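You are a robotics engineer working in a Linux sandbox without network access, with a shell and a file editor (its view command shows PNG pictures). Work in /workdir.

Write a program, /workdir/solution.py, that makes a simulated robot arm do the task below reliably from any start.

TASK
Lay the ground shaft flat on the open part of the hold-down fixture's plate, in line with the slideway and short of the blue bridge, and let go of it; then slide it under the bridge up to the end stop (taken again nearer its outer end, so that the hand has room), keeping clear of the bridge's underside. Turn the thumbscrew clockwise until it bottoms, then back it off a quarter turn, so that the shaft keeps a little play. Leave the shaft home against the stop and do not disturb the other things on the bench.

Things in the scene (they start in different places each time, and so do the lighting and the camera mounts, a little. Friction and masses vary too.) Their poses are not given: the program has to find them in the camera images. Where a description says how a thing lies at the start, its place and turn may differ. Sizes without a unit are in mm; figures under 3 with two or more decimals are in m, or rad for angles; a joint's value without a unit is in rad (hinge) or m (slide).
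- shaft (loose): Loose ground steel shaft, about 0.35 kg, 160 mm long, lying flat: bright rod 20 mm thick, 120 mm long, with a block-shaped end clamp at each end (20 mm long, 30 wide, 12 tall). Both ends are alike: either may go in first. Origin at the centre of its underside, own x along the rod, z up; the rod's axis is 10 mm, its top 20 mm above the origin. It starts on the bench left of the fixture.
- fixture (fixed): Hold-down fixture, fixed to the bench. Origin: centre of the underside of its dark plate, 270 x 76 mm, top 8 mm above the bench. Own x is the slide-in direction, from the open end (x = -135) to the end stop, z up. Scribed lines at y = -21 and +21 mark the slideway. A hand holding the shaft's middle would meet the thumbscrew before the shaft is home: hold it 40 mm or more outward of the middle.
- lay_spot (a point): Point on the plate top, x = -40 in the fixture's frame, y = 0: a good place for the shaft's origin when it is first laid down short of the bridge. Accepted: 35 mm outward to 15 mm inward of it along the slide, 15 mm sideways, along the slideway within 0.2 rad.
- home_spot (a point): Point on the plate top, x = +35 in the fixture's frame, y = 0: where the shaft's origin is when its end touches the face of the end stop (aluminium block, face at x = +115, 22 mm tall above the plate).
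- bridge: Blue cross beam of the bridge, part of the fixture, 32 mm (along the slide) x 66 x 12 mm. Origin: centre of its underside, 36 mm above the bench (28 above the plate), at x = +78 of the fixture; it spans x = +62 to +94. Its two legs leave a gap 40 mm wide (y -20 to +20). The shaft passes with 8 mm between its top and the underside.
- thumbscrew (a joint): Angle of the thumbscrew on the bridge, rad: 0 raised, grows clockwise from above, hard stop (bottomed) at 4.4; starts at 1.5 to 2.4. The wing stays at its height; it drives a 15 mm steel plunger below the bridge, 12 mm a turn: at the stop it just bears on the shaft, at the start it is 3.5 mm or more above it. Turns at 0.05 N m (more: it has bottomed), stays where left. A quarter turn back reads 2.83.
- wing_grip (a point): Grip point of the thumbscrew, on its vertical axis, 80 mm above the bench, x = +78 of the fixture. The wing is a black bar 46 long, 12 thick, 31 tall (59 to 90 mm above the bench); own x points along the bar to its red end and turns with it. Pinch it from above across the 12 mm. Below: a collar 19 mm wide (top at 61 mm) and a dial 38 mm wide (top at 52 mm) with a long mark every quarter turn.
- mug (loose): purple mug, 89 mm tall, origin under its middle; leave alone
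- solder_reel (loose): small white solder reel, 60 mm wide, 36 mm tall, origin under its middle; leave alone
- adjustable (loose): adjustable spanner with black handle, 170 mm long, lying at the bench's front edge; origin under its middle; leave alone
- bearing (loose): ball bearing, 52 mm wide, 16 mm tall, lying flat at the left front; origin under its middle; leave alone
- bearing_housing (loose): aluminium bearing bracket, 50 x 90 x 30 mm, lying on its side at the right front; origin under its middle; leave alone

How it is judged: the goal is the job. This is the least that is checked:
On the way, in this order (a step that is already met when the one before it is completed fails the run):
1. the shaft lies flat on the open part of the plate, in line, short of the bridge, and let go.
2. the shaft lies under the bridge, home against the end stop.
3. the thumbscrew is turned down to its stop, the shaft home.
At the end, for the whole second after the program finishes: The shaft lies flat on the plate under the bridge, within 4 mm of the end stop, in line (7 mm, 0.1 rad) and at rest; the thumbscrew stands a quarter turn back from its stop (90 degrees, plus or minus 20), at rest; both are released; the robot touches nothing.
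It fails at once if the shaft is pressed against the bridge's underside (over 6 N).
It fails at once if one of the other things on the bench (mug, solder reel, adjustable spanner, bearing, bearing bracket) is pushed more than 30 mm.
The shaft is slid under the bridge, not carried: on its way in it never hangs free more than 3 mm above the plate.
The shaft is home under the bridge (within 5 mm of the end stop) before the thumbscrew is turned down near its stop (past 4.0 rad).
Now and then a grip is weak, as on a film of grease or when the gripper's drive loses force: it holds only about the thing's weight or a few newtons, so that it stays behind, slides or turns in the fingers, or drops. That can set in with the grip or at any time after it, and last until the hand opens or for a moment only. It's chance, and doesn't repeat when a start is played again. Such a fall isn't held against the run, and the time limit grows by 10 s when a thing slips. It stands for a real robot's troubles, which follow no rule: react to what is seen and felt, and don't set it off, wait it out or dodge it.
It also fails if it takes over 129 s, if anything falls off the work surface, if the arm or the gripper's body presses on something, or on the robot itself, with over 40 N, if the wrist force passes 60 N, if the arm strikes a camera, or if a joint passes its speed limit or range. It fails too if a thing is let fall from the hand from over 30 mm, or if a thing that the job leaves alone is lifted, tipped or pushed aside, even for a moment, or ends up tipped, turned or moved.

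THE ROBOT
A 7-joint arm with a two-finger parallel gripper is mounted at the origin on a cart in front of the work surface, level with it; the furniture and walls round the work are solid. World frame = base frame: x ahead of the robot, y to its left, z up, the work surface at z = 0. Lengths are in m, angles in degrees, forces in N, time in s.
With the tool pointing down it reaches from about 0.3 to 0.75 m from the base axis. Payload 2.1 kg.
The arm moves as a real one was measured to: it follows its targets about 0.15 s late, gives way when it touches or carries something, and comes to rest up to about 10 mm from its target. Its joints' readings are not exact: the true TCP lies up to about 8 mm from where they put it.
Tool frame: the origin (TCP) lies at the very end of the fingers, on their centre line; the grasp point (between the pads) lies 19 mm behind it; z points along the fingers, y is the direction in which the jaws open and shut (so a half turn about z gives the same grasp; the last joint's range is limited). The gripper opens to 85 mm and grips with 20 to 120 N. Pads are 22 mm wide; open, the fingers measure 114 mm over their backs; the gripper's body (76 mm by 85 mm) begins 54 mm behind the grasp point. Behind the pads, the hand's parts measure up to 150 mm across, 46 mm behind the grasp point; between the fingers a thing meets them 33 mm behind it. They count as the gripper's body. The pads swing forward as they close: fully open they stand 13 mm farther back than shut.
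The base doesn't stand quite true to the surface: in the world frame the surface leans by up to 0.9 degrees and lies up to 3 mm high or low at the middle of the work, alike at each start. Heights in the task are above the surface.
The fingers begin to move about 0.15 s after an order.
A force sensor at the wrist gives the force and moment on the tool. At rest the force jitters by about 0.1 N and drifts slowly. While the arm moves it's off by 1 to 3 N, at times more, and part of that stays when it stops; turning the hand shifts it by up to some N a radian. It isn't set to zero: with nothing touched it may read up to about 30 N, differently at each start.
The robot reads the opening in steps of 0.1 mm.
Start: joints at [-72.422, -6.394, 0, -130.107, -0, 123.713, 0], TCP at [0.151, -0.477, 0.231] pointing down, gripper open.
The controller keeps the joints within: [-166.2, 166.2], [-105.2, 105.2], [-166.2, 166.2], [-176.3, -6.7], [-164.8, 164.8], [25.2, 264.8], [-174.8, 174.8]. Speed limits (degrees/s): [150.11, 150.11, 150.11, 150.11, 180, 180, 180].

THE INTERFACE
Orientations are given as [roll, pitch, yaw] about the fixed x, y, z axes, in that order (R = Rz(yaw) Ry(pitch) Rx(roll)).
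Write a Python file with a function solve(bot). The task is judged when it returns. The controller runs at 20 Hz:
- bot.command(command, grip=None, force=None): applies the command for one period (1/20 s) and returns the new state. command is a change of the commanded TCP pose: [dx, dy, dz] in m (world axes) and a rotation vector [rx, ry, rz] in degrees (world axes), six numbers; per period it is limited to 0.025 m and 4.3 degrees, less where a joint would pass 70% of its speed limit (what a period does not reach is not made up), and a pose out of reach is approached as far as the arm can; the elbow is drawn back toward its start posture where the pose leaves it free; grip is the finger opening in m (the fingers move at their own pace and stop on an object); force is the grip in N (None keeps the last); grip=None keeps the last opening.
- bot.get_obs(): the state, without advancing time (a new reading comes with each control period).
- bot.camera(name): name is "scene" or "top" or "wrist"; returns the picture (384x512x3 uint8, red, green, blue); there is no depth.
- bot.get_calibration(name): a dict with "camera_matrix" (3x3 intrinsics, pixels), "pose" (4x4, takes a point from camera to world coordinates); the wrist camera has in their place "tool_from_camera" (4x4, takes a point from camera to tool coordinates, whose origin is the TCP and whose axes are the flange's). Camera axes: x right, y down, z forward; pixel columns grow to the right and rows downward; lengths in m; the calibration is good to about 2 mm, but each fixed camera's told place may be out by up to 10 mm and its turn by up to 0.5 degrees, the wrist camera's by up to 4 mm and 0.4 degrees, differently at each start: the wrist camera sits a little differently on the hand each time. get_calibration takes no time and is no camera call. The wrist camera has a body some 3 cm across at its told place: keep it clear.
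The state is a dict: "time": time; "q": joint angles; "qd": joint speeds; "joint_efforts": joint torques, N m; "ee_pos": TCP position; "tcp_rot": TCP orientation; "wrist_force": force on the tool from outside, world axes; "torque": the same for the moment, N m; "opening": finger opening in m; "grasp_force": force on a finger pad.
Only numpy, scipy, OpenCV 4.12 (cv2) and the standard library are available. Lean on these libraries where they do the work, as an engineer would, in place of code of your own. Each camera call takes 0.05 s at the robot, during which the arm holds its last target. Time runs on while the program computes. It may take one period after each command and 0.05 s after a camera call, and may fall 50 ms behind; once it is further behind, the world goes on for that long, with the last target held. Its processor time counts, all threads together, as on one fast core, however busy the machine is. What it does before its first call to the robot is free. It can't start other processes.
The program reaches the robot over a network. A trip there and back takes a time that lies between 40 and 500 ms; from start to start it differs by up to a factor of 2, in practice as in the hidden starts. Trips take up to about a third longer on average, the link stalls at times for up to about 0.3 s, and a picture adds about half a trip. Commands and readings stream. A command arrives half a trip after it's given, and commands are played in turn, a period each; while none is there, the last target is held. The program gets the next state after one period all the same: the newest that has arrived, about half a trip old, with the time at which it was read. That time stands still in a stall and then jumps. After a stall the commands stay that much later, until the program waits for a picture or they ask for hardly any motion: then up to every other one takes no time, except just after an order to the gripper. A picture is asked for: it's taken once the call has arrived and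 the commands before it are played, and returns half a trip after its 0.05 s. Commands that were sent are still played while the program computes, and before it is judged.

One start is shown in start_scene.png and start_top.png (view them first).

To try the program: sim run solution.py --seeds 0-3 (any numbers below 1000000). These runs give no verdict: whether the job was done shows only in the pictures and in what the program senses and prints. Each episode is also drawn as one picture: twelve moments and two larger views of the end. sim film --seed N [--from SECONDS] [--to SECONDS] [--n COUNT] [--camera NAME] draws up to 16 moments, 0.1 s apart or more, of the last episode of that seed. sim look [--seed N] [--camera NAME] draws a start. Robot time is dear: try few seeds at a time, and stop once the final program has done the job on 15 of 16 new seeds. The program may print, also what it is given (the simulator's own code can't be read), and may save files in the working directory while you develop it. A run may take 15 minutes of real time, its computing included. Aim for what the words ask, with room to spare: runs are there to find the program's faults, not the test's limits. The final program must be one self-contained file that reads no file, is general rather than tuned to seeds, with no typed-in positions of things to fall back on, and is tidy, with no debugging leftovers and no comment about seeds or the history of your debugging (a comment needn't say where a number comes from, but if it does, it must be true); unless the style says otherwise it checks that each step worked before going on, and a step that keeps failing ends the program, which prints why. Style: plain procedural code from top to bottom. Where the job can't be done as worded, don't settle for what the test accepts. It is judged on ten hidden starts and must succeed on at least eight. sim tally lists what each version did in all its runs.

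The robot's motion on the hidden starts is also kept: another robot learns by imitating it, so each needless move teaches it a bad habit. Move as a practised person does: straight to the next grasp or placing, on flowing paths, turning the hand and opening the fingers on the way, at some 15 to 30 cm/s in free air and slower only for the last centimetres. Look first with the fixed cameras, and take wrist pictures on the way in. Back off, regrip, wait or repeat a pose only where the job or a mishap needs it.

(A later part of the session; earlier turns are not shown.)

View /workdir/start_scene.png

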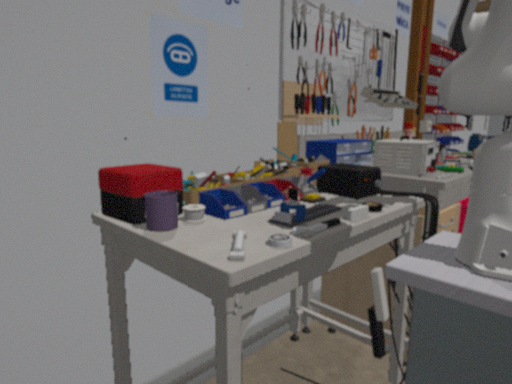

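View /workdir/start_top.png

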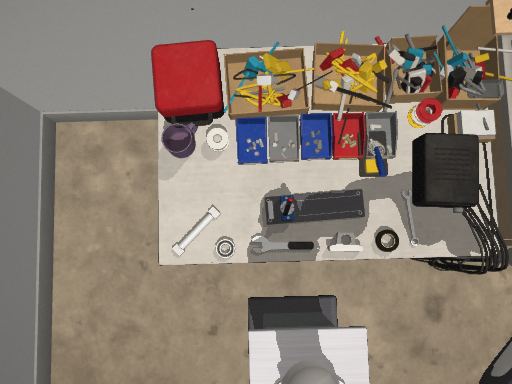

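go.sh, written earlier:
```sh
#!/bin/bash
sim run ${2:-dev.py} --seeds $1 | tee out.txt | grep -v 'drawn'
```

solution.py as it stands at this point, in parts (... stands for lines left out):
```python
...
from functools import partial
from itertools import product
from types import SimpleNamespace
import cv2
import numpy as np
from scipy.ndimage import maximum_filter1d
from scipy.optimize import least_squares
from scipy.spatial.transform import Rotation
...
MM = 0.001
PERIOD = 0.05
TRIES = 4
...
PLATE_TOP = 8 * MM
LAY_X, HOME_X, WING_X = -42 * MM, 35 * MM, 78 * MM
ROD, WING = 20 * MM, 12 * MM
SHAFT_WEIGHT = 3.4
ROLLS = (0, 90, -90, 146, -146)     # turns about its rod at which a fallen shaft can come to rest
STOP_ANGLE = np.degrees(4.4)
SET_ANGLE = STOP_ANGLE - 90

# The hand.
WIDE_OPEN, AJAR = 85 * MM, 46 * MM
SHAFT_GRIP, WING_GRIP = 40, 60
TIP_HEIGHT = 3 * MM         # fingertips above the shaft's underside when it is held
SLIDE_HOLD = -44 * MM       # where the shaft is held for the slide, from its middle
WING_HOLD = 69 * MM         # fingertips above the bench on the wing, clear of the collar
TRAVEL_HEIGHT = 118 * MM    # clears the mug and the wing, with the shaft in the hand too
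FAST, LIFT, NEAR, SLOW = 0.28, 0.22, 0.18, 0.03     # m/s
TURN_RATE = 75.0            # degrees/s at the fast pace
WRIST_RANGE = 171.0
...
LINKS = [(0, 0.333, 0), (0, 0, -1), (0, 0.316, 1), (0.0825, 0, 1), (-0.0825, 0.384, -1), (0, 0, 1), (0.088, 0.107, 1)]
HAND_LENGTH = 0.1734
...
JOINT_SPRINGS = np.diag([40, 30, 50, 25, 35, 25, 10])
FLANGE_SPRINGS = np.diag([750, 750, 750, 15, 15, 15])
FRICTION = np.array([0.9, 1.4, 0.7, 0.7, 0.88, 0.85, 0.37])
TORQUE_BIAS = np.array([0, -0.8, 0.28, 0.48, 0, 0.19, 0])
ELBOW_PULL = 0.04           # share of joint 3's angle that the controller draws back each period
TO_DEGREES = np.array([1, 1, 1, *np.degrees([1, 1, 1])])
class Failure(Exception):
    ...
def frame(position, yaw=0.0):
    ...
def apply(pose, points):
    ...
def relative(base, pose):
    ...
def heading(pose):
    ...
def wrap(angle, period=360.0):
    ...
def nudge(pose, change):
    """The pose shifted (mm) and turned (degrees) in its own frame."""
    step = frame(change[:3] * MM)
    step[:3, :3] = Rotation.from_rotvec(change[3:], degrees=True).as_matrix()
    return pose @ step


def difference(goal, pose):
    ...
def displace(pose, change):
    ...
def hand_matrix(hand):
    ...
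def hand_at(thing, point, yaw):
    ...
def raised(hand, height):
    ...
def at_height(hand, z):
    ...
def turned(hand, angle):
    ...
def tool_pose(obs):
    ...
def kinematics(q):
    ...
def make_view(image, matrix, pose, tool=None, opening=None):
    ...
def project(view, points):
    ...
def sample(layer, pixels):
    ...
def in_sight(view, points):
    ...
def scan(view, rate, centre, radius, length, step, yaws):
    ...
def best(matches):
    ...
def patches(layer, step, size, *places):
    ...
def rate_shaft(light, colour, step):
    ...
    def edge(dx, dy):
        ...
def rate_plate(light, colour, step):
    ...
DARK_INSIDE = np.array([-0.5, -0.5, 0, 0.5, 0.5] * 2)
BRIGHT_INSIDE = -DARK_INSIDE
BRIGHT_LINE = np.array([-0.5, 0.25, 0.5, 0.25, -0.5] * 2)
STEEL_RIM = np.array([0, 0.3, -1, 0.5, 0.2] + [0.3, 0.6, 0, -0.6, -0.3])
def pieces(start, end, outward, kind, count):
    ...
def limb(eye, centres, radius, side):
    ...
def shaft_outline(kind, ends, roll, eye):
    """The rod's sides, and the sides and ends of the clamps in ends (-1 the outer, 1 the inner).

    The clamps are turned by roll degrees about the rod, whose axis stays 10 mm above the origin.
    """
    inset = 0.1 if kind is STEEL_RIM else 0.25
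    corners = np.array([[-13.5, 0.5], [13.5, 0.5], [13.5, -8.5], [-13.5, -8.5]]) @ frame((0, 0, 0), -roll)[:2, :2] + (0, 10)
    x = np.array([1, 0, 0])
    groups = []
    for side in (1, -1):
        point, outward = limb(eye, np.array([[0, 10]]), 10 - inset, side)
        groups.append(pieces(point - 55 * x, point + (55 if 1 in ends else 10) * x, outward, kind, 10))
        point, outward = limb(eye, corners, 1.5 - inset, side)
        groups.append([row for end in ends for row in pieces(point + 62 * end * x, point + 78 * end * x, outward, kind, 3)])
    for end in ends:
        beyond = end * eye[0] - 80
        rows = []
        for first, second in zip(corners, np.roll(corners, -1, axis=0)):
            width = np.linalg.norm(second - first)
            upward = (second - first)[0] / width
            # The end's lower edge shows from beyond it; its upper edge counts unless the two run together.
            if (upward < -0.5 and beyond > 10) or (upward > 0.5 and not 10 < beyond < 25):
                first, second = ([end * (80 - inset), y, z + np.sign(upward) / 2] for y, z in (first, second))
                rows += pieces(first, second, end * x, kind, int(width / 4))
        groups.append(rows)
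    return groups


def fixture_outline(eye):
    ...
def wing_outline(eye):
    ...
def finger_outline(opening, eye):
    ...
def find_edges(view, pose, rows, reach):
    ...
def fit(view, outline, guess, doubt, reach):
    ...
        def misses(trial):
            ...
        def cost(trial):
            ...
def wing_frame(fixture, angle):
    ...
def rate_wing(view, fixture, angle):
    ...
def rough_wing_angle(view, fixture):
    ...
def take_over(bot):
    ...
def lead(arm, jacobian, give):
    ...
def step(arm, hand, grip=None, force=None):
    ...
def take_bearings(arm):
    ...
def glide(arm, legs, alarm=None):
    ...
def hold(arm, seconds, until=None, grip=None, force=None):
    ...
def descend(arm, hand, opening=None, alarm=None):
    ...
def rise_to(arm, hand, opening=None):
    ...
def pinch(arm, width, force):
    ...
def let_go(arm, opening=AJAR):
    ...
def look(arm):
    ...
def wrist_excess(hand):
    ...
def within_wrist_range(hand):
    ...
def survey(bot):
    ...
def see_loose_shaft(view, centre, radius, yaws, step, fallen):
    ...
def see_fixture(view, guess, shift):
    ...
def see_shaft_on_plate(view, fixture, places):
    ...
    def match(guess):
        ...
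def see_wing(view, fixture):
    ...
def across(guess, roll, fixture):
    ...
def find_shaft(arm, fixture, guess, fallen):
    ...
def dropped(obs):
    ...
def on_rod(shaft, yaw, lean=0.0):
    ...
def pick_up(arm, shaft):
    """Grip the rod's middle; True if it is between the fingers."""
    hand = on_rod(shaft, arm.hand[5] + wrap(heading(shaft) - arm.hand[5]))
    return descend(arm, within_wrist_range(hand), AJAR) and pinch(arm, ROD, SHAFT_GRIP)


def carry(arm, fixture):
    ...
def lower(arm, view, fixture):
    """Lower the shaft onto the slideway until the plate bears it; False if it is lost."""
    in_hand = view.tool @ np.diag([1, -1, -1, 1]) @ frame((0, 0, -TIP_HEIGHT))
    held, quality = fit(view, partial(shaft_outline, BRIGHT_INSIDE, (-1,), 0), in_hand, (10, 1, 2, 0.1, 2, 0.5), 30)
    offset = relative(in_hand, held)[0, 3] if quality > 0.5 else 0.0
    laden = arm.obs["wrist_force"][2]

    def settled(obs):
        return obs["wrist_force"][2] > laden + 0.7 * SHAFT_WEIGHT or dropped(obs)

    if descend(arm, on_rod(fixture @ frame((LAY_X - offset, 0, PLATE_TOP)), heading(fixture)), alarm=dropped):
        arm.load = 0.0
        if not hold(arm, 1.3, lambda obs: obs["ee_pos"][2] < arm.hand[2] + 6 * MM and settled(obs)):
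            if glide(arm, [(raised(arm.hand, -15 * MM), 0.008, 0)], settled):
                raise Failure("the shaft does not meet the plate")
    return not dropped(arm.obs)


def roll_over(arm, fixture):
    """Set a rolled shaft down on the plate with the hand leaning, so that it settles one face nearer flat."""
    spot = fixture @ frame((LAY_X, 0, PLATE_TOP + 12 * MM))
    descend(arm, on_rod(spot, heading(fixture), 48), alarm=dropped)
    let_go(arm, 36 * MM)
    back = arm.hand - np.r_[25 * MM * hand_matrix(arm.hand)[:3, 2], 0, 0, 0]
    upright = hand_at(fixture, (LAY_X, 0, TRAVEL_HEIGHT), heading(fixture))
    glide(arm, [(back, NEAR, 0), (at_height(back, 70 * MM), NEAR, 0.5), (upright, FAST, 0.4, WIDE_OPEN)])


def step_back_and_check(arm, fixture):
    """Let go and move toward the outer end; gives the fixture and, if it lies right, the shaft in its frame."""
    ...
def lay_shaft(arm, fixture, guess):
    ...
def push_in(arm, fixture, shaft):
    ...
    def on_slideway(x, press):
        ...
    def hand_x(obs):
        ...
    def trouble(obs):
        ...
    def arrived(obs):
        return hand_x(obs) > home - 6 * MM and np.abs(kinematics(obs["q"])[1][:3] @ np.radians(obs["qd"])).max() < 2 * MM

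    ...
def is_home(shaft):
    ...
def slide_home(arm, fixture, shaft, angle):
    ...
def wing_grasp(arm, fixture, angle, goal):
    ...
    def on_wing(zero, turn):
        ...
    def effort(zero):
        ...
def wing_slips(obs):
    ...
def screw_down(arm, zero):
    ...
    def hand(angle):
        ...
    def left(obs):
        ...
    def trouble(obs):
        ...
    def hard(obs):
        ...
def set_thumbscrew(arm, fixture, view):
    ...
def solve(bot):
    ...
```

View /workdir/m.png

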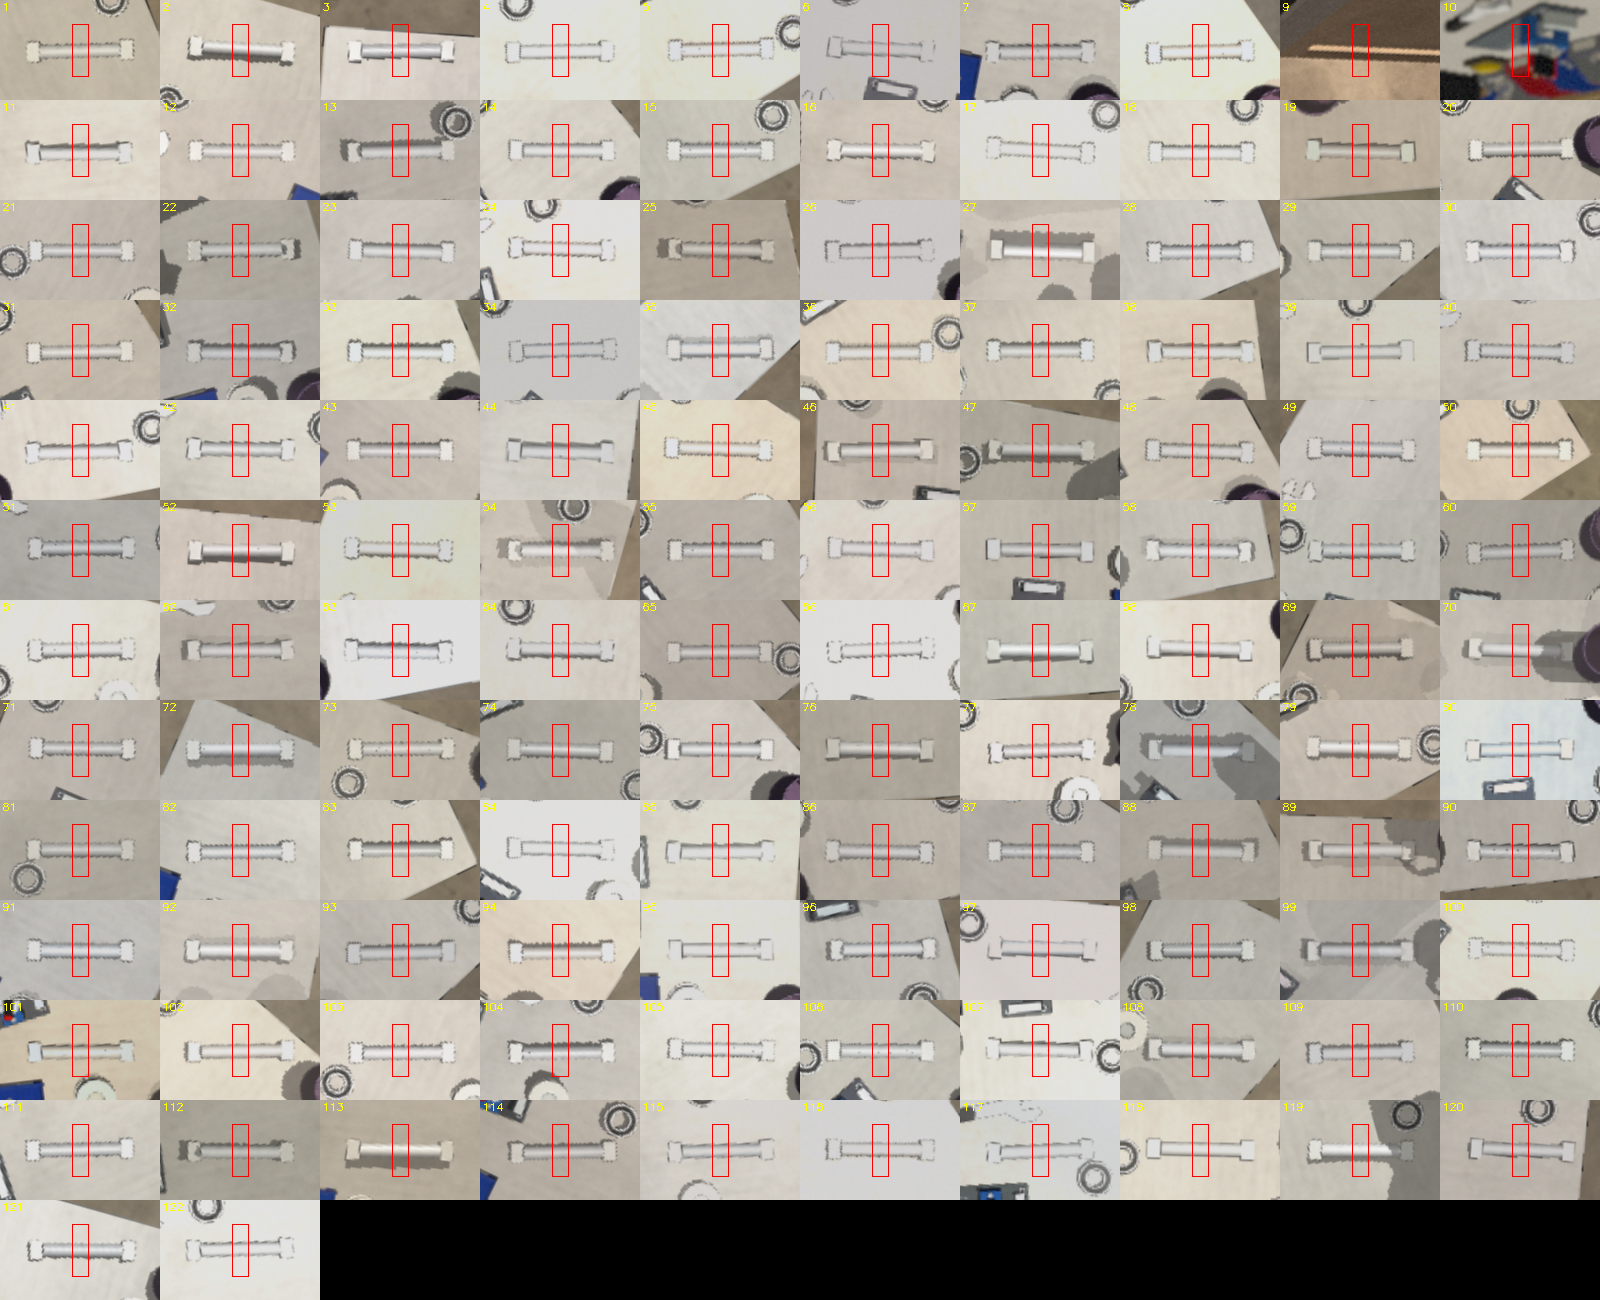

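```bash
cd /workdir && python3 - <<'E'
s=open('solution.py').read()
s=s.replace("WIDE_OPEN, AJAR = 85 * MM, 46 * MM\n","WIDE_OPEN, AJAR, NARROW = 85 * MM, 46 * MM, 38 * MM\n")
s=s.replace("within_wrist_range(hand), AJAR) and pinch(arm, ROD","within_wrist_range(hand), NARROW) and pinch(arm, ROD")
s=s.replace("let_go(arm, 36 * MM)","let_go(arm, NARROW)")
s=s.replace('''    """Grip the rod's middle; True if it is between the fingers."""''','''    """Grip the rod's middle, fingers narrow to spare its neighbours; True if it is between them."""''')
s=s.replace('''    corners = np.array([[-13.5, 0.5], [13.5, 0.5], [13.5, -8.5], [-13.5, -8.5]]) @ frame((0, 0, 0), -roll)[:2, :2] + (0, 10)
''','''    corners = np.array([[-13.5, 0.5], [13.5, 0.5], [13.5, -8.5], [-13.5, -8.5]])
    corners = corners @ frame((0, 0, 0), -roll)[:2, :2] + (0, 10)
''')
s=s.replace('''        groups.append([row for end in ends for row in pieces(point + 62 * end * x, point + 78 * end * x, outward, kind, 3)])
''','''        groups.append([row for end in ends
                       for row in pieces(point + 62 * end * x, point + 78 * end * x, outward, kind, 3)])
''')
s=s.replace('''        return hand_x(obs) > home - 6 * MM and np.abs(kinematics(obs["q"])[1][:3] @ np.radians(obs["qd"])).max() < 2 * MM
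''','''        velocity = kinematics(obs["q"])[1][:3] @ np.radians(obs["qd"])
        return hand_x(obs) > home - 6 * MM and np.abs(velocity).max() < 2 * MM
''')
s=s.replace('''    step = frame(change[:3] * MM)
    step[:3, :3] = Rotation.from_rotvec(change[3:], degrees=True).as_matrix()
    return pose @ step
''','''    move = frame(change[:3] * MM)
    move[:3, :3] = Rotation.from_rotvec(change[3:], degrees=True).as_matrix()
    return pose @ move
''')
open('solution.py','w').write(s)
E
awk 'length>120{print FILENAME":"FNR": "length}' solution.py; python3 - <<'E'
import re,ast
s=open('/workdir/solution.py').read();t=ast.parse(s)
names=set()
for n in t.body:
    if isinstance(n,(ast.FunctionDef,ast.ClassDef)): names.add(n.name)
    elif isinstance(n,ast.Assign):
        for x in ast.walk(n.targets[0]):
            if isinstance(x,ast.Name): names.add(x.id)
    elif isinstance(n,(ast.Import,ast.ImportFrom)): names|={a.asname or a.name for a in n.names}
print([n for n in names if len(re.findall(r'\b'+n+r'\b',s))<2])
E
sim run solution.py --seeds 200-203
```

```text
['solve']
seed 200: ran (36.8 s, 0.53 s of it while the program computed)
  peaks (forces smoothed over 0.04 s; joint_speed as a share of its limit): {'wrist_N': 6.09, 'joint_speed': 0.52}
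  printed:
    done: the shaft is home and the thumbscrew stands 89 degrees back from its stop
seed 201: ran (33.33 s, 0.61 s of it while the program computed)
  peaks (forces smoothed over 0.04 s; joint_speed as a share of its limit): {'wrist_N': 13.49, 'joint_speed': 0.54}
  printed:
    done: the shaft is home and the thumbscrew stands 89 degrees back from its stop
seed 202: ran (34.96 s, 0.54 s of it while the program computed)
  peaks (forces smoothed over 0.04 s; joint_speed as a share of its limit): {'wrist_N': 11.16, 'joint_speed': 0.41}
  printed:
    done: the shaft is home and the thumbscrew stands 90 degrees back from its stop
seed 203: ran (36.08 s, 0.55 s of it while the program computed)
  peaks (forces smoothed over 0.04 s; joint_speed as a share of its limit): {'wrist_N': 12.28, 'joint_speed': 0.41}
  printed:
    done: the shaft is home and the thumbscrew stands 90 degrees back from its stop
seed 200 drawn, picture: /workdir/pics/film_21_200.png
seed 201 drawn, picture: /workdir/pics/film_21_201.png
seed 202 drawn, picture: /workdir/pics/film_21_202.png
seed 203 drawn, picture: /workdir/pics/film_21_203.png
4 run
```

View /workdir/pics/film_21_201.png

```bash
cd /workdir && sim run solution.py --seeds 204-207
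```

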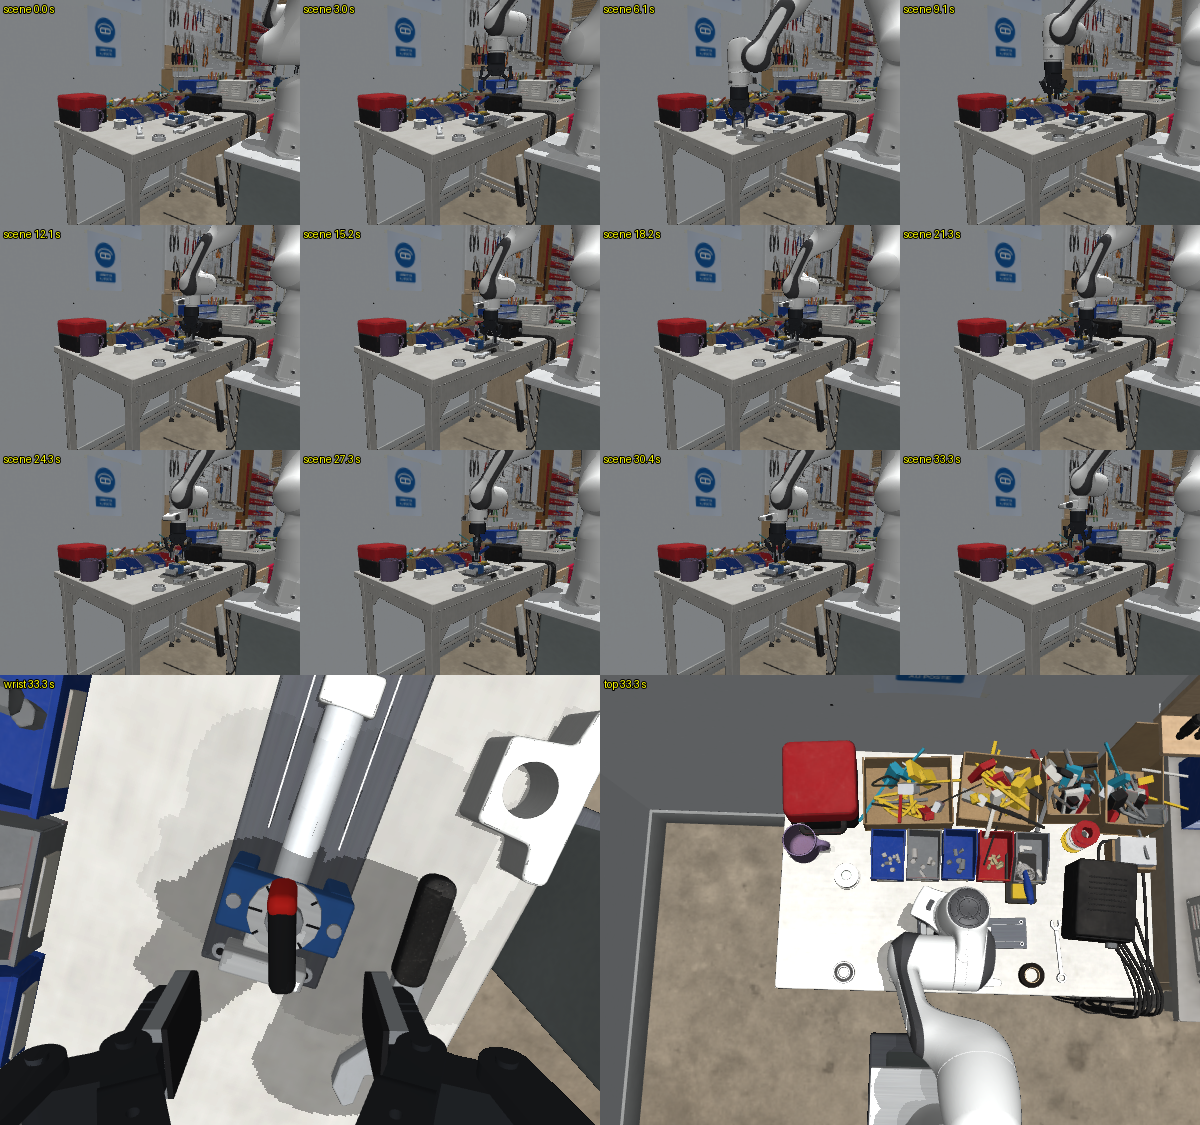

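```text
seed 204: ran (33.4 s, 0.38 s of it while the program computed)
  peaks (forces smoothed over 0.04 s; joint_speed as a share of its limit): {'wrist_N': 9.79, 'joint_speed': 0.54}
  printed:
    done: the shaft is home and the thumbscrew stands 90 degrees back from its stop
seed 205: ran (35.23 s, 0.58 s of it while the program computed)
  peaks (forces smoothed over 0.04 s; joint_speed as a share of its limit): {'wrist_N': 9.22, 'joint_speed': 0.53}
  printed:
    done: the shaft is home and the thumbscrew stands 89 degrees back from its stop
seed 206: ran (32.77 s, 0.53 s of it while the program computed)
  peaks (forces smoothed over 0.04 s; joint_speed as a share of its limit): {'wrist_N': 6.84, 'joint_speed': 0.4}
  printed:
    done: the shaft is home and the thumbscrew stands 90 degrees back from its stop
seed 207: ran (36.26 s, 0.51 s of it while the program computed)
  peaks (forces smoothed over 0.04 s; joint_speed as a share of its limit): {'wrist_N': 21.89, 'joint_speed': 0.41}
  printed:
    done: the shaft is home and the thumbscrew stands 90 degrees back from its stop
seed 204 drawn, picture: /workdir/pics/film_25_204.png
seed 205 drawn, picture: /workdir/pics/film_25_205.png
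seed 206 drawn, picture: /workdir/pics/film_25_206.png
seed 207 drawn, picture: /workdir/pics/film_25_207.png
4 run
```

```bash
cd /workdir && cat solution.py wrap.py > dev.py; ./go.sh 207; t=$(grep -o 'tag [0-9]*' out.txt | cut -d' ' -f2); python3 rep.py $t; python3 - <<E
import pickle,numpy as np
L,F,I=pickle.load(open('data/r$t.pkl','rb'))
f=np.array([np.linalg.norm(l[2]['wrist_force']-L[0][2]['wrist_force']) for l in L]);print([(k,round(f[k])) for k in np.where(f>9)[0].tolist()])
E
```

```text
seed 207: ran (36.48 s, 0.74 s of it while the program computed)
  peaks (forces smoothed over 0.04 s; joint_speed as a share of its limit): {'wrist_N': 21.6, 'joint_speed': 0.41}
  printed:
    found 0 [0.44   0.2592 0.004 ] 74
    done: the shaft is home and the thumbscrew stands 90 degrees back from its stop
    tag 6378
1 run
0 0 fixture  q=0.95 [ 470.2 -108.1    0.1] [ 0.   0.  92.5] moved [-2.4  0.8  0.1]
1 74 finger_  q=1.00 [-2.7  1.5 -0.2] [0.  0.  0.1] moved [-2.7  1.5 -0.2]
2 74 shaft_o 0 q=1.00 [440.  259.2   4. ] [ -0.   -0.1 111.9] moved [-1.6  0.7  3.9]
3 183 fixture  q=1.00 [ 483.3 -108.     4.6] [-0.1  0.  91.1] moved [-5.6  3.5  0.6]
3 183 shaft_o 0 q=1.00 [ 490.7 -146.9   71.8] [-0.2  1.4 92.3] moved [ 0.9 -0.1  0.7]
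4 285 fixture  q=1.00 [ 483.  -107.1    4.3] [-0.  -0.1 91.3] moved [ 0.9  0.3 -0.3]
4 285 shaft_o 0 q=1.00 [ 483.9 -149.7   12.3] [-0.  -0.2 91.1] moved [-0.7  0.1  0. ]
5 426 fixture  q=0.82 [ 482.4 -106.8    4.6] [-0.5 -0.2 91.1] moved [0.3 0.6 0.3]
5 426 shaft_o 0 q=1.00 [483.3 -72.6  12.5] [-0.5 -0.2 91. ] moved [-0.8 -1.6 -0.2]
5 426 wing_ou  q=1.00 [480.8 -28.8   4.8] [  0.4  -0.4 -28.7] moved [-0.  -0.1 -0. ]
6 604 fixture  q=0.92 [ 481.6 -107.4    4.2] [-0.6  0.  91.1] moved [-0.6  0.8 -0.4]
6 604 wing_ou  q=1.00 [480.  -29.4   4.1] [  0.5  -0.2 -71.4] moved [-0.  -0.1 -0. ]
grip 114 7.5 err(tool) [ 0.7 -0.  -0.7  0.1  0.3 -0.1] dF [ 0.6  0.5 -2.5] op 18.4
free 264 15.7 err(tool) [ 0.4 -0.6 -4.   0.2  0.   0. ] dF [-1.4  0.2  3.9] op 18.4
grip 266 15.8 err(tool) [ 0.3 -0.6 -4.   0.2  0.   0. ] dF [ 0.6 -0.4  0.1] op 46.0
free 267 15.8 err(tool) [ 0.1 -3.6 -2.7  0.5  0.1  0. ] dF [-10.5   2.7   7.4] op 35.2
grip 315 19.1 err(tool) [ 0.   0.2  0.5  0.1 -0.1 -0. ] dF [ 0.7 -0.4 -1.8] op 18.4
free 377 22.2 err(tool) [-6.8  1.2 -1.  -0.2 -0.3  0. ] dF [ 0.  -5.1  0.8] op 18.4
grip 461 27.1 err(tool) [ 1.4 -0.9  0.3 -0.  -0.1  0. ] dF [ 1.9 -0.5 -3.7] op 10.8
free 581 33.1 err(tool) [ 1.5 -0.2 -0.  -0.3 -0.1  0.7] dF [-5.6  0.5  7.6] op 10.8
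[(266, 17), (461, 14), (462, 11), (564, 9), (565, 10), (566, 10), (567, 11), (568, 10), (569, 11), (570, 10), (571, 11), (572, 10), (573, 10), (574, 10), (575, 10), (576, 10), (577, 10), (578, 10), (579, 10), (580, 10)]
```

```bash
cd /workdir && python3 rep.py 6378 2 180 290 | tail -58
```

```text
free 581 33.1 err(tool) [ 1.5 -0.2 -0.  -0.3 -0.1  0.7] dF [-5.6  0.5  7.6] op 10.8
180 10.75 [ 488.5 -147.2   77.    92.5] err [-4.5 11.5 44.  -0.  -0.4  0.7] F [-1.4 -0.9 -1.7] 0.02 op 18.4 40 q7 -110
182 10.89 [ 488.5 -147.2   77.    92.5] err [-5.   0.4 28.2  0.3  0.2  0.1] F [-1.  -0.6 -2.3] 0.02 op 18.4 40 q7 -112
--- picture
184 11.68 [ 490.3 -148.    72.    92.5] err [ 0.4  0.4  2.2 -0.  -0.   0.1] F [-1.2  0.7 -2.6] 0.03 op 18.4 40 q7 -112
186 11.80 [ 488.9 -148.6   62.1   92.2] err [ 1.8  1.1 12.  -0.  -0.1  0.4] F [-1.2  0.5 -2.7] 0.03 op 18.4 40 q7 -112
188 11.90 [ 486.8 -149.6   47.    91.7] err [ 3.8  2.  27.1 -0.1 -0.1  0.8] F [-1.2  0.6 -2.6] 0.03 op 18.4 40 q7 -112
190 12.00 [ 485.  -150.5   33.5   91.3] err [ 5.7  2.8 40.6 -0.1 -0.2  1.2] F [-1.2  0.6 -2.5] 0.03 op 18.4 40 q7 -112
192 12.10 [ 484.2 -150.8   26.6   91.1] err [ 6.5  3.3 47.5 -0.1 -0.2  1.4] F [-1.2  0.6 -2.5] 0.04 op 18.4 40 q7 -112
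194 12.19 [ 484.1 -150.9   23.8   91.1] err [ 6.6  3.4 50.2 -0.1 -0.3  1.3] F [-1.   0.6 -2.4] 0.02 op 18.4 40 q7 -112
196 12.28 [ 484.1 -150.9   20.9   91.1] err [ 5.9  3.4 52.  -0.1 -0.3  1.3] F [-0.5  0.6 -1.2] 0.02 op 18.4 40 q7 -112
198 12.35 [ 484.1 -150.9   18.1   91.1] err [ 3.8  3.2 50.2 -0.1 -0.3  1.2] F [-0.8  0.6 -1. ] 0.02 op 18.4 40 q7 -112
200 12.47 [ 484.1 -150.9   16.3   91.1] err [-0.8  2.2 35.8 -0.1 -0.   0.8] F [-1.3  0.2 -2.7] 0.03 op 18.4 40 q7 -112
202 12.58 [ 484.1 -150.9   15.7   91.1] err [-3.6  1.5 17.  -0.1  0.2  0.3] F [-1.8  0.8 -4. ] 0.02 op 18.4 40 q7 -112
204 12.68 [ 484.1 -150.9   15.6   91.1] err [-4.3  0.8  6.6 -0.2  0.3  0.2] F [-1.3  0.2 -3.8] 0.02 op 18.4 40 q7 -112
206 12.75 [ 484.1 -150.9   15.6   91.1] err [-3.4  0.3  4.  -0.2  0.2  0.2] F [-1.3  0.6 -3.5] 0.03 op 18.4 40 q7 -112
208 12.90 [ 484.1 -150.9   15.6   91.1] err [-0.3 -0.2  4.4 -0.2 -0.1  0.2] F [-1.3  0.9 -2.6] 0.03 op 18.4 40 q7 -112
210 13.00 [ 484.1 -150.9   15.6   91.1] err [ 0.4 -0.4  4.2 -0.2 -0.1  0.2] F [-1.1  0.6 -2.4] 0.03 op 18.4 40 q7 -112
212 13.10 [ 484.1 -150.9   15.6   91.1] err [-0.1 -0.5  2.8 -0.2  0.   0.2] F [-0.7  0.7 -2.9] 0.04 op 18.4 40 q7 -112
214 13.20 [ 484.1 -150.9   15.6   91.1] err [-0.3 -0.5  1.4 -0.2  0.1  0.2] F [-1.2  0.4 -2.7] 0.02 op 18.4 40 q7 -112
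216 13.27 [ 484.1 -150.9   15.6   91.1] err [-0.3 -0.3  0.9 -0.2  0.1  0.2] F [-1.   0.5 -2.7] 0.03 op 18.4 40 q7 -112
218 13.37 [ 484.1 -150.9   15.6   91.1] err [-0.4 -0.   0.7 -0.2  0.1  0.1] F [-0.9  0.5 -2.6] 0.02 op 18.4 40 q7 -112
220 13.41 [ 484.1 -150.9   15.6   91.1] err [-0.4  0.1  0.6 -0.1  0.1  0.1] F [-1.1  0.4 -2.8] 0.04 op 18.4 40 q7 -112
222 13.51 [ 484.1 -150.9   15.6   91.1] err [-0.4  0.3  0.5 -0.1  0.1  0. ] F [-1.1  0.5 -2.6] 0.03 op 18.4 40 q7 -112
224 13.70 [ 484.1 -150.9   15.6   91.1] err [-0.5  0.4  0.4  0.   0.1 -0. ] F [-1.1  0.4 -2.5] 0.04 op 18.4 40 q7 -112
226 13.79 [ 484.1 -150.9   15.6   91.1] err [-0.5  0.5  0.3  0.   0.1 -0. ] F [-1.1  0.5 -2.6] 0.02 op 18.4 40 q7 -112
228 13.89 [ 484.1 -150.9   15.6   91.1] err [-0.6  0.5  0.2  0.   0.1 -0. ] F [-1.   0.4 -2.6] 0.03 op 18.4 40 q7 -112
230 13.95 [ 484.1 -150.9   15.6   91.1] err [-0.6  0.5  0.1  0.   0.1 -0. ] F [-1.2  0.5 -2.7] 0.04 op 18.4 40 q7 -112
232 14.05 [ 484.1 -150.9   15.6   91.1] err [-0.6  0.5  0.2  0.   0.1 -0. ] F [-1.   0.5 -2.6] 0.03 op 18.4 40 q7 -112
234 14.18 [ 484.1 -150.9   15.4   91.1] err [-0.7  0.5  0.2  0.   0.1 -0. ] F [-1.1  0.6 -2.6] 0.03 op 18.4 40 q7 -112
236 14.27 [ 484.1 -150.9   15.    91.1] err [-0.7  0.5  0.6  0.   0.2 -0. ] F [-1.1  0.5 -2.6] 0.03 op 18.4 40 q7 -112
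238 14.35 [ 484.1 -150.9   14.4   91.1] err [-0.8  0.5  1.2  0.   0.2 -0. ] F [-1.   0.5 -2.5] 0.02 op 18.4 40 q7 -111
240 14.45 [ 484.1 -150.9   13.6   91.1] err [-0.8  0.6  1.8  0.   0.2 -0. ] F [-1.1  0.5 -2.6] 0.04 op 18.4 40 q7 -111
242 14.60 [ 484.1 -150.9   12.9   91.1] err [-0.8  0.6  2.5  0.   0.2 -0. ] F [-1.1  0.5 -2.5] 0.03 op 18.4 40 q7 -111
244 14.68 [ 484.1 -150.9   12.1   91.1] err [-0.9  0.6  3.3  0.   0.2 -0. ] F [-1.1  0.6 -2.5] 0.03 op 18.4 40 q7 -111
246 14.80 [ 484.1 -150.9   11.3   91.1] err [-0.9  0.6  4.1  0.   0.2 -0. ] F [-1.1  0.5 -2.5] 0.03 op 18.4 40 q7 -111
248 14.89 [ 484.1 -150.9   10.5   91.1] err [-1.   0.6  4.7  0.   0.2 -0. ] F [-1.   0.7 -2.4] 0.02 op 18.4 40 q7 -111
250 14.98 [ 484.1 -150.9    9.7   91.1] err [-1.2  0.5  4.5  0.   0.2 -0. ] F [-1.3  0.2 -2. ] 0.03 op 18.4 40 q7 -111
252 15.10 [ 484.1 -150.9    9.3   91.1] err [-0.8  0.4  4.1 -0.   0.2 -0. ] F [-1.8  0.7  1.7] 0.02 op 18.4 40 q7 -111
254 15.17 [ 484.1 -150.9    9.3   91.1] err [-0.7  0.4  4.1 -0.   0.2 -0. ] F [-1.7  0.7  0.9] 0.03 op 18.4 40 q7 -111
256 15.27 [ 484.1 -150.9    9.3   91.1] err [-0.7  0.4  4.   0.   0.2 -0. ] F [-2.1  0.9  2.4] 0.03 op 18.4 40 q7 -111
258 15.38 [ 484.1 -150.9    9.3   91.1] err [-0.7  0.3  4.   0.   0.2 -0. ] F [-2.   0.8  2.7] 0.02 op 18.4 40 q7 -111
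260 15.44 [ 484.1 -150.9    9.3   91.1] err [-0.7  0.3  4.   0.   0.2 -0. ] F [-2.2  0.9  3. ] 0.04 op 18.4 40 q7 -111
262 15.49 [ 484.1 -150.9    9.3   91.1] err [-0.6  0.3  4.   0.   0.2 -0. ] F [-2.2  0.9  3.5] 0.02 op 18.4 40 q7 -111
264 15.69 [ 484.1 -150.9    9.3   91.1] err [-0.6  0.3  3.5  0.   0.1 -0. ] F [-0.8  0.4  0.4] 0.02 op 24.3 0 q7 -111
266 15.77 [ 484.1 -150.9    9.3   91.1] err [-3.6  0.   2.7  0.1  0.5 -0. ] F [-13.1   3.7   9.9] 0.09 op 35.2 5 q7 -111
268 15.88 [ 484.1 -152.9   10.2   91.1] err [-2.6  0.9  1.5 -0.   0.2 -0.1] F [-1.   0.2  0.1] 0.03 op 45.9 0 q7 -111
270 15.97 [ 484.3 -162.    14.    91.1] err [-1.1 11.1 -3.3 -0.   0.1 -0. ] F [-0.8  0.6 -0.1] 0.03 op 46.0 0 q7 -110
272 16.10 [ 484.6 -176.    20.    91.1] err [-1.  25.4 -9.5 -0.   0.1 -0. ] F [-2.8  1.3  3.4] 0.05 op 46.0 2 q7 -110
274 16.13 [ 484.8 -188.3   25.2   91.1] err [ -1.3  37.7 -14.8  -0.    0.1  -0. ] F [-2.6  1.   2.5] 0.04 op 46.0 1 q7 -110
276 16.23 [ 484.9 -193.6   27.5   91.1] err [ -1.4  42.9 -17.   -0.    0.1   0. ] F [-2.8  0.9  3. ] 0.04 op 46.0 2 q7 -110
278 16.35 [ 485.  -193.9   27.6   91.1] err [ -1.4  43.3 -17.2  -0.    0.1   0. ] F [-3.1  1.1  3.3] 0.04 op 46.0 2 q7 -110
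280 16.35 [ 485.  -193.9   27.6   91.1] err [ -1.4  43.3 -17.2  -0.    0.1   0. ] F [-3.1  1.1  3.3] 0.04 op 46.0 2 q7 -110
282 16.58 [ 485.  -193.9   27.6   91.1] err [  0.9  34.3 -14.4  -0.2  -0.3  -0.3] F [-1.   1.5 -0.8] 0.03 op 46.0 0 q7 -111
284 16.68 [ 485.  -193.9   27.6   91.1] err [ 1.5 19.5 -9.4 -0.2 -0.4 -0.4] F [-0.8  0.9 -0.6] 0.02 op 46.0 0 q7 -112
--- picture
286 17.61 [ 485.2 -194.    28.    91.1] err [ 0.  -0.   0.3  0.  -0.  -0. ] F [-1.1  0.5 -0.2] 0.02 op 46.0 0 q7 -115
288 17.68 [ 485.1 -193.9   26.6   91.1] err [ 0.1 -0.1  1.7  0.  -0.  -0.1] F [-1.1  0.5 -0.2] 0.03 op 46.0 0 q7 -115
```

```bash
cd /workdir && cat > t11.py <<'E'
import pickle,glob,os
from solution import *
np.set_printoptions(precision=1,suppress=True,linewidth=200)
for f in sorted(glob.glob('data/r*.pkl'),key=os.path.getmtime):
    L,F,I=pickle.load(open(f,'rb'))
    for k in range(1,len(L)):
        if L[k][5] is not None and abs(L[k][5]-.046)<1e-6 and L[k][2]['grasp_force']>20 and L[k-1][5] is None and L[k][2]['opening']>.016:
            nxt=[a for a in F if a[1]=='fixture_outline' and I[a[0]][2]>k and a[7]>.7]
            if not nxt: continue
            Fx=nxt[0][6];r=relative(Fx,tool_pose(L[k+2][2]))[:3,3]*1e3
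            still=0
            while np.allclose(L[k-1-still][0],L[k-1][0],atol=1e-4): still+=1
            pk=max(np.linalg.norm(L[j][2]['wrist_force']-L[k][2]['wrist_force']) for j in range(k,min(k+18,len(L))))
            print(f,k,'x %.0f tip above plate %.1f  ordered %.1f still %d pk %.0f'%(r[0],r[2]-8,apply(np.linalg.inv(Fx),L[k][0][:3])[2]*1e3-8,still,pk))
E
python3 t11.py
```

```text
data/r40873.pkl 218 x -40 tip above plate 4.8  ordered 2.8 still 14 pk 3
data/r40873.pkl 327 x -6 tip above plate 3.2  ordered 2.1 still 4 pk 5
data/r29751.pkl 224 x -40 tip above plate 4.6  ordered 4.1 still 17 pk 1
data/r29751.pkl 332 x -4 tip above plate 5.2  ordered 2.8 still 4 pk 5
data/r88559.pkl 225 x -41 tip above plate 3.2  ordered 3.2 still 18 pk 2
data/r88559.pkl 340 x -9 tip above plate 5.2  ordered 3.9 still 2 pk 6
data/r72139.pkl 222 x -44 tip above plate 4.0  ordered 3.9 still 31 pk 1
data/r72139.pkl 328 x -7 tip above plate 4.8  ordered 3.0 still 4 pk 3
data/r17468.pkl 221 x -43 tip above plate 3.6  ordered 3.2 still 18 pk 1
data/r17468.pkl 463 x -7 tip above plate 3.6  ordered 2.2 still 10 pk 4
data/r45259.pkl 322 x -45 tip above plate 2.2  ordered 3.1 still 17 pk 1
data/r45259.pkl 429 x -5 tip above plate 1.9  ordered 1.3 still 5 pk 4
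data/r31082.pkl 557 x -46 tip above plate 1.6  ordered -2.5 still 1 pk 5
data/r31082.pkl 672 x -2 tip above plate 3.6  ordered 1.6 still 7 pk 4
data/r59041.pkl 388 x -45 tip above plate 8.3  ordered 3.0 still 3 pk 1
data/r59041.pkl 499 x -5 tip above plate 3.0  ordered 2.1 still 5 pk 4
data/r16393.pkl 694 x -44 tip above plate 4.2  ordered 3.0 still 17 pk 1
data/r16393.pkl 803 x -8 tip above plate 2.9  ordered 1.1 still 4 pk 5
data/r6378.pkl 252 x -43 tip above plate 1.1  ordered -2.9 still 1 pk 14
data/r6378.pkl 366 x -8 tip above plate 2.7  ordered 1.7 still 6 pk 4
```

```bash
cd /workdir && cat > t12.py <<'E'
import pickle,glob,os
from solution import *
np.set_printoptions(precision=1,suppress=True,linewidth=200)
for f in sorted(glob.glob('data/r*.pkl'),key=os.path.getmtime):
    L,F,I=pickle.load(open(f,'rb'))
    fx=[a for a in F if a[1]=='fixture_outline' and a[7]>.95 and a[0]>0]
    if not fx: continue
    Fx=fx[-1][6];R=np.array([relative(Fx,tool_pose(l[2]))[:3,3]*1e3 for l in L]);g=np.array([l[2]['grasp_force']>20 for l in L])
    for k in np.where(g[1:]&~g[:-1])[0]+1:
        if -100<R[k,0]<-70 and abs(R[k,1])<8 and R[k,2]<20:
            e=k+np.argmin(g[k:]);fz=np.array([l[2]['wrist_force'][2]-L[k-6][2]['wrist_force'][2] for l in L[k+4:e]])
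            print(f,'z at grip %.1f'%(R[k,2]-8),'rise %.1f'%(R[k:e,2].max()-R[k,2]),'y',R[k:e,1].min().round(1),R[k:e,1].max().round(1),'Fz',fz[::6])
E
python3 t12.py
```

```text
data/r40873.pkl z at grip 3.8 rise 0.7 y -3.9 0.0 Fz [ 1.9  1.9  2.1  0.1 -0.   0.4  0.4  1.7  2. ]
data/r29751.pkl z at grip 6.5 rise 0.4 y -0.7 1.0 Fz [ 2.1  2.   0.9 -0.7  0.4  0.5  0.4  1.   1.1]
data/r88559.pkl z at grip 6.1 rise 0.2 y -0.5 1.2 Fz [ 0.9  0.8  0.4 -0.3  0.   0.7  0.6  0.8  0.8  1.  -1.2]
data/r72139.pkl z at grip 5.6 rise 0.3 y -1.7 0.6 Fz [0.5 0.6 2.3 1.9 2.6 1.3 0.8 0.2 0.4]
data/r17468.pkl z at grip 3.6 rise 0.0 y -0.5 -0.5 Fz []
data/r45259.pkl z at grip 2.5 rise 0.1 y -1.8 -0.1 Fz [0.7 0.7 0.7 0.2 0.6 0.7 1.4 1.2 0.9]
data/r31082.pkl z at grip 3.4 rise 0.2 y -0.7 1.6 Fz [0.3 0.3 0.3 1.1 0.7 1.1 1.4 1.3 0.9 0.8 0.8]
data/r59041.pkl z at grip 2.8 rise 0.2 y -1.7 -0.5 Fz [1.5 1.6 1.3 1.5 0.7 1.8 0.9 0.4 0.5 0.7]
data/r16393.pkl z at grip 3.7 rise 0.1 y -1.2 0.5 Fz [ 1.9  1.8  1.9  0.2 -0.5  0.3  0.5  0.8  1.   1.2]
data/r6378.pkl z at grip 3.0 rise 0.0 y -1.8 -1.0 Fz [1.3 2.2 2.9 1.4 0.7 0.8 0.7 1.8 1.  0.9]
```

```bash
cd /workdir && python3 - <<'E'
s=open('solution.py').read()
s=s.replace("TIP_HEIGHT = 3 * MM ","TIP_HEIGHT = 4 * MM ")
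old=s[s.index("    def settled(obs):"):s.index("def roll_over")]
new='''    def settled(obs):
        return obs["wrist_force"][2] > laden + 0.7 * SHAFT_WEIGHT or dropped(obs)

    def down(obs):
        return obs["ee_pos"][2] < arm.hand[2] + (6 if settled(obs) else 0.7) * MM

    if descend(arm, on_rod(fixture @ frame((LAY_X - offset, 0, PLATE_TOP)), heading(fixture)), alarm=dropped):
        arm.load = 0.0
        hold(arm, 1.3, down)
        if not settled(arm.obs):
            if glide(arm, [(raised(arm.hand, -15 * MM), 0.008, 0)], settled):
                raise Failure("the shaft does not meet the plate")
            # Ease off, or the fingertips would spring onto the plate as they open.
            step(arm, at_height(arm.hand, arm.obs["ee_pos"][2] + 1 * MM))
    return not dropped(arm.obs)


'''
s=s.replace(old,new)
open('solution.py','w').write(s)
E
cat solution.py wrap.py > dev.py; ./go.sh 207;  python3 rep.py 6378 3 200 290 | tail -42
```

```text
seed 207: ran (35.58 s, 0.53 s of it while the program computed)
  peaks (forces smoothed over 0.04 s; joint_speed as a share of its limit): {'wrist_N': 10.58, 'joint_speed': 0.41}
  printed:
    found 0 [0.4401 0.2591 0.004 ] 74
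    done: the shaft is home and the thumbscrew stands 90 degrees back from its stop
    tag 6378
1 run
5 413 fixture  q=0.84 [ 482.4 -106.8    4.6] [-0.5 -0.1 91.1] moved [0.1 0.7 0.2]
5 413 shaft_o 0 q=1.00 [483.7 -72.6  12.5] [-0.5 -0.2 90.6] moved [-0.9 -2.1 -0.2]
5 413 wing_ou  q=1.00 [480.8 -28.9   4.8] [  0.4  -0.4 -28.7] moved [-0.  -0.1  0. ]
6 591 fixture  q=0.92 [ 482.1 -107.2    4.5] [-0.6 -0.  91.1] moved [-0.4  0.3 -0.1]
6 591 wing_ou  q=1.00 [480.5 -29.2   4.5] [  0.6  -0.2 -71.2] moved [-0.  -0.1 -0. ]
grip 115 7.4 err(tool) [ 0.5  0.  -0.7  0.1  0.3 -0.1] dF [ 0.5  0.5 -2.5] op 18.4
free 254 15.1 err(tool) [ 0.2 -0.3  0.9  0.1 -0.   0. ] dF [-0.3 -0.2 -0.1] op 18.4
grip 304 18.2 err(tool) [-0.1 -1.1  0.6  0.1 -0.1  0.1] dF [ 0.4 -0.3 -0.6] op 18.2
free 366 21.4 err(tool) [-7.2  1.3 -0.8 -0.1 -0.5 -0. ] dF [ 0.4 -5.   0.5] op 18.2
grip 448 26.1 err(tool) [ 1.5 -1.   0.2 -0.  -0.1 -0.1] dF [ 2.2 -1.1 -3.9] op 10.8
free 568 32.1 err(tool) [ 1.6 -0.2 -0.  -0.3 -0.1  0.3] dF [-3.5  0.4 -0.4] op 11.3
201 12.36 [ 484.1 -150.9   16.9   91.1] err [-0.2  2.2 37.4 -0.1 -0.   0.9] F [-1.3  0.7 -2. ] 0.03 op 18.4 40 q7 -112
204 12.53 [ 484.1 -150.9   16.3   91.1] err [-3.7  1.2 13.  -0.1  0.2  0.3] F [-1.2  0.9 -4. ] 0.02 op 18.4 40 q7 -112
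207 12.68 [ 484.1 -150.9   16.3   91.1] err [-2.9  0.2  4.  -0.2  0.1  0.2] F [-1.1  0.2 -3. ] 0.02 op 18.4 40 q7 -112
210 12.81 [ 484.1 -150.9   16.3   91.1] err [-0.5 -0.1  4.4 -0.2 -0.   0.2] F [-1.   0.4 -2.4] 0.02 op 18.4 40 q7 -112
213 13.01 [ 484.1 -150.9   16.3   91.1] err [-0.1 -0.6  2.6 -0.2  0.   0.2] F [-1.   0.4 -2.5] 0.02 op 18.4 40 q7 -112
216 13.16 [ 484.1 -150.9   16.3   91.1] err [-0.3 -0.3  0.9 -0.2  0.1  0.2] F [-1.   0.4 -2.8] 0.04 op 18.4 40 q7 -112
219 13.28 [ 484.1 -150.9   16.3   91.1] err [-0.4 -0.   0.7 -0.1  0.1  0.1] F [-0.9  0.4 -2.5] 0.03 op 18.4 40 q7 -112
222 13.38 [ 484.1 -150.9   16.2   91.1] err [-0.3  0.2  0.7 -0.1  0.1  0.1] F [-1.1  0.5 -2.7] 0.04 op 18.4 40 q7 -112
225 13.60 [ 484.1 -150.9   15.9   91.1] err [-0.4  0.4  0.8  0.   0.1  0. ] F [-1.   0.4 -2.6] 0.03 op 18.4 40 q7 -112
228 13.76 [ 484.1 -150.9   15.    91.1] err [-0.5  0.4  1.5  0.   0.1 -0. ] F [-1.   0.5 -2.6] 0.02 op 18.4 40 q7 -112
231 13.90 [ 484.1 -150.9   13.9   91.1] err [-0.6  0.5  2.5  0.   0.1 -0. ] F [-1.   0.4 -2.6] 0.03 op 18.4 40 q7 -112
234 14.01 [ 484.1 -150.9   12.7   91.1] err [-0.6  0.5  3.6  0.   0.1 -0. ] F [-0.9  0.4 -2.6] 0.04 op 18.4 40 q7 -112
237 14.19 [ 484.1 -150.9   11.5   91.1] err [-0.8  0.5  4.5  0.   0.2 -0. ] F [-1.   0.3 -2.2] 0.03 op 18.4 40 q7 -111
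240 14.32 [ 484.1 -150.9   10.4   91.1] err [-1.2  0.4  4.1  0.   0.2 -0. ] F [-2.8  1.   4.4] 0.03 op 18.4 41 q7 -111
243 14.46 [ 484.1 -150.9   15.4   91.1] err [-0.8  0.3 -0.9 -0.   0.2 -0. ] F [-1.6  0.7  1.1] 0.03 op 18.4 40 q7 -111
246 14.63 [ 484.1 -150.9   15.4   91.1] err [-0.7  0.3 -1.   0.   0.2 -0. ] F [-2.   0.8  2.6] 0.03 op 18.4 40 q7 -111
249 14.81 [ 484.1 -150.9   15.4   91.1] err [-0.6  0.2 -1.   0.   0.2 -0. ] F [-2.2  0.8  3.8] 0.03 op 18.4 41 q7 -111
252 14.94 [ 484.1 -150.9   15.4   91.1] err [-0.4  0.2 -0.9  0.   0.1  0. ] F [-1.2  0.5 -0.2] 0.03 op 18.4 40 q7 -111
255 15.11 [ 484.1 -150.9   15.4   91.1] err [-0.1  0.2 -0.8 -0.   0.1 -0. ] F [-1.1  0.4  0.3] 0.02 op 32.9 0 q7 -111
258 15.22 [ 484.1 -153.    16.    91.1] err [ 0.2  2.1 -1.2 -0.   0.1 -0. ] F [-1.   0.4 -0. ] 0.03 op 45.9 0 q7 -111
261 15.39 [ 484.4 -168.9   20.4   91.1] err [-0.1 17.9 -5.6 -0.   0.1 -0. ] F [-1.1  0.3 -0. ] 0.02 op 46.0 0 q7 -111
264 15.45 [ 484.8 -188.3   25.7   91.1] err [ -0.5  37.4 -11.   -0.    0.1  -0. ] F [-1.   0.5 -0.1] 0.03 op 46.0 0 q7 -111
267 15.70 [ 484.9 -193.9   27.3   91.1] err [ -0.6  43.  -12.6  -0.    0.1   0. ] F [-1.1  0.4 -0.1] 0.03 op 46.0 0 q7 -110
270 15.82 [ 484.9 -193.9   27.3   91.1] err [ -0.1  41.7 -12.1  -0.    0.   -0. ] F [-0.9  1.5 -0.4] 0.04 op 46.0 0 q7 -110
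273 15.98 [ 484.9 -193.9   27.3   91.1] err [ 1.4 27.9 -8.6 -0.2 -0.4 -0.5] F [-0.5  1.9 -0.2] 0.03 op 46.0 0 q7 -111
--- picture
276 16.83 [ 486.3 -193.7   27.4   91.1] err [ 0.1 -0.   0.3  0.  -0.  -0. ] F [-1.1  0.2 -0. ] 0.03 op 46.0 0 q7 -115
279 17.00 [ 485.8 -193.8   24.8   91.2] err [ 0.6  0.1  2.9  0.1 -0.  -0.1] F [-1.1  0.3 -0. ] 0.03 op 46.0 0 q7 -115
282 17.12 [ 485.1 -193.8   20.6   91.2] err [ 1.3  0.1  7.1  0.2 -0.  -0.1] F [-1.   0.4 -0.2] 0.03 op 46.0 0 q7 -115
285 17.27 [ 484.9 -193.9   17.1   91.2] err [ 1.5  0.1 10.5  0.2 -0.  -0.1] F [-1.1  0.3 -0.2] 0.03 op 46.0 0 q7 -115
288 17.44 [ 484.9 -193.9   16.3   91.2] err [ 1.3  0.1 11.1  0.2 -0.  -0.1] F [-0.9  0.3 -0.2] 0.03 op 46.0 0 q7 -115
```

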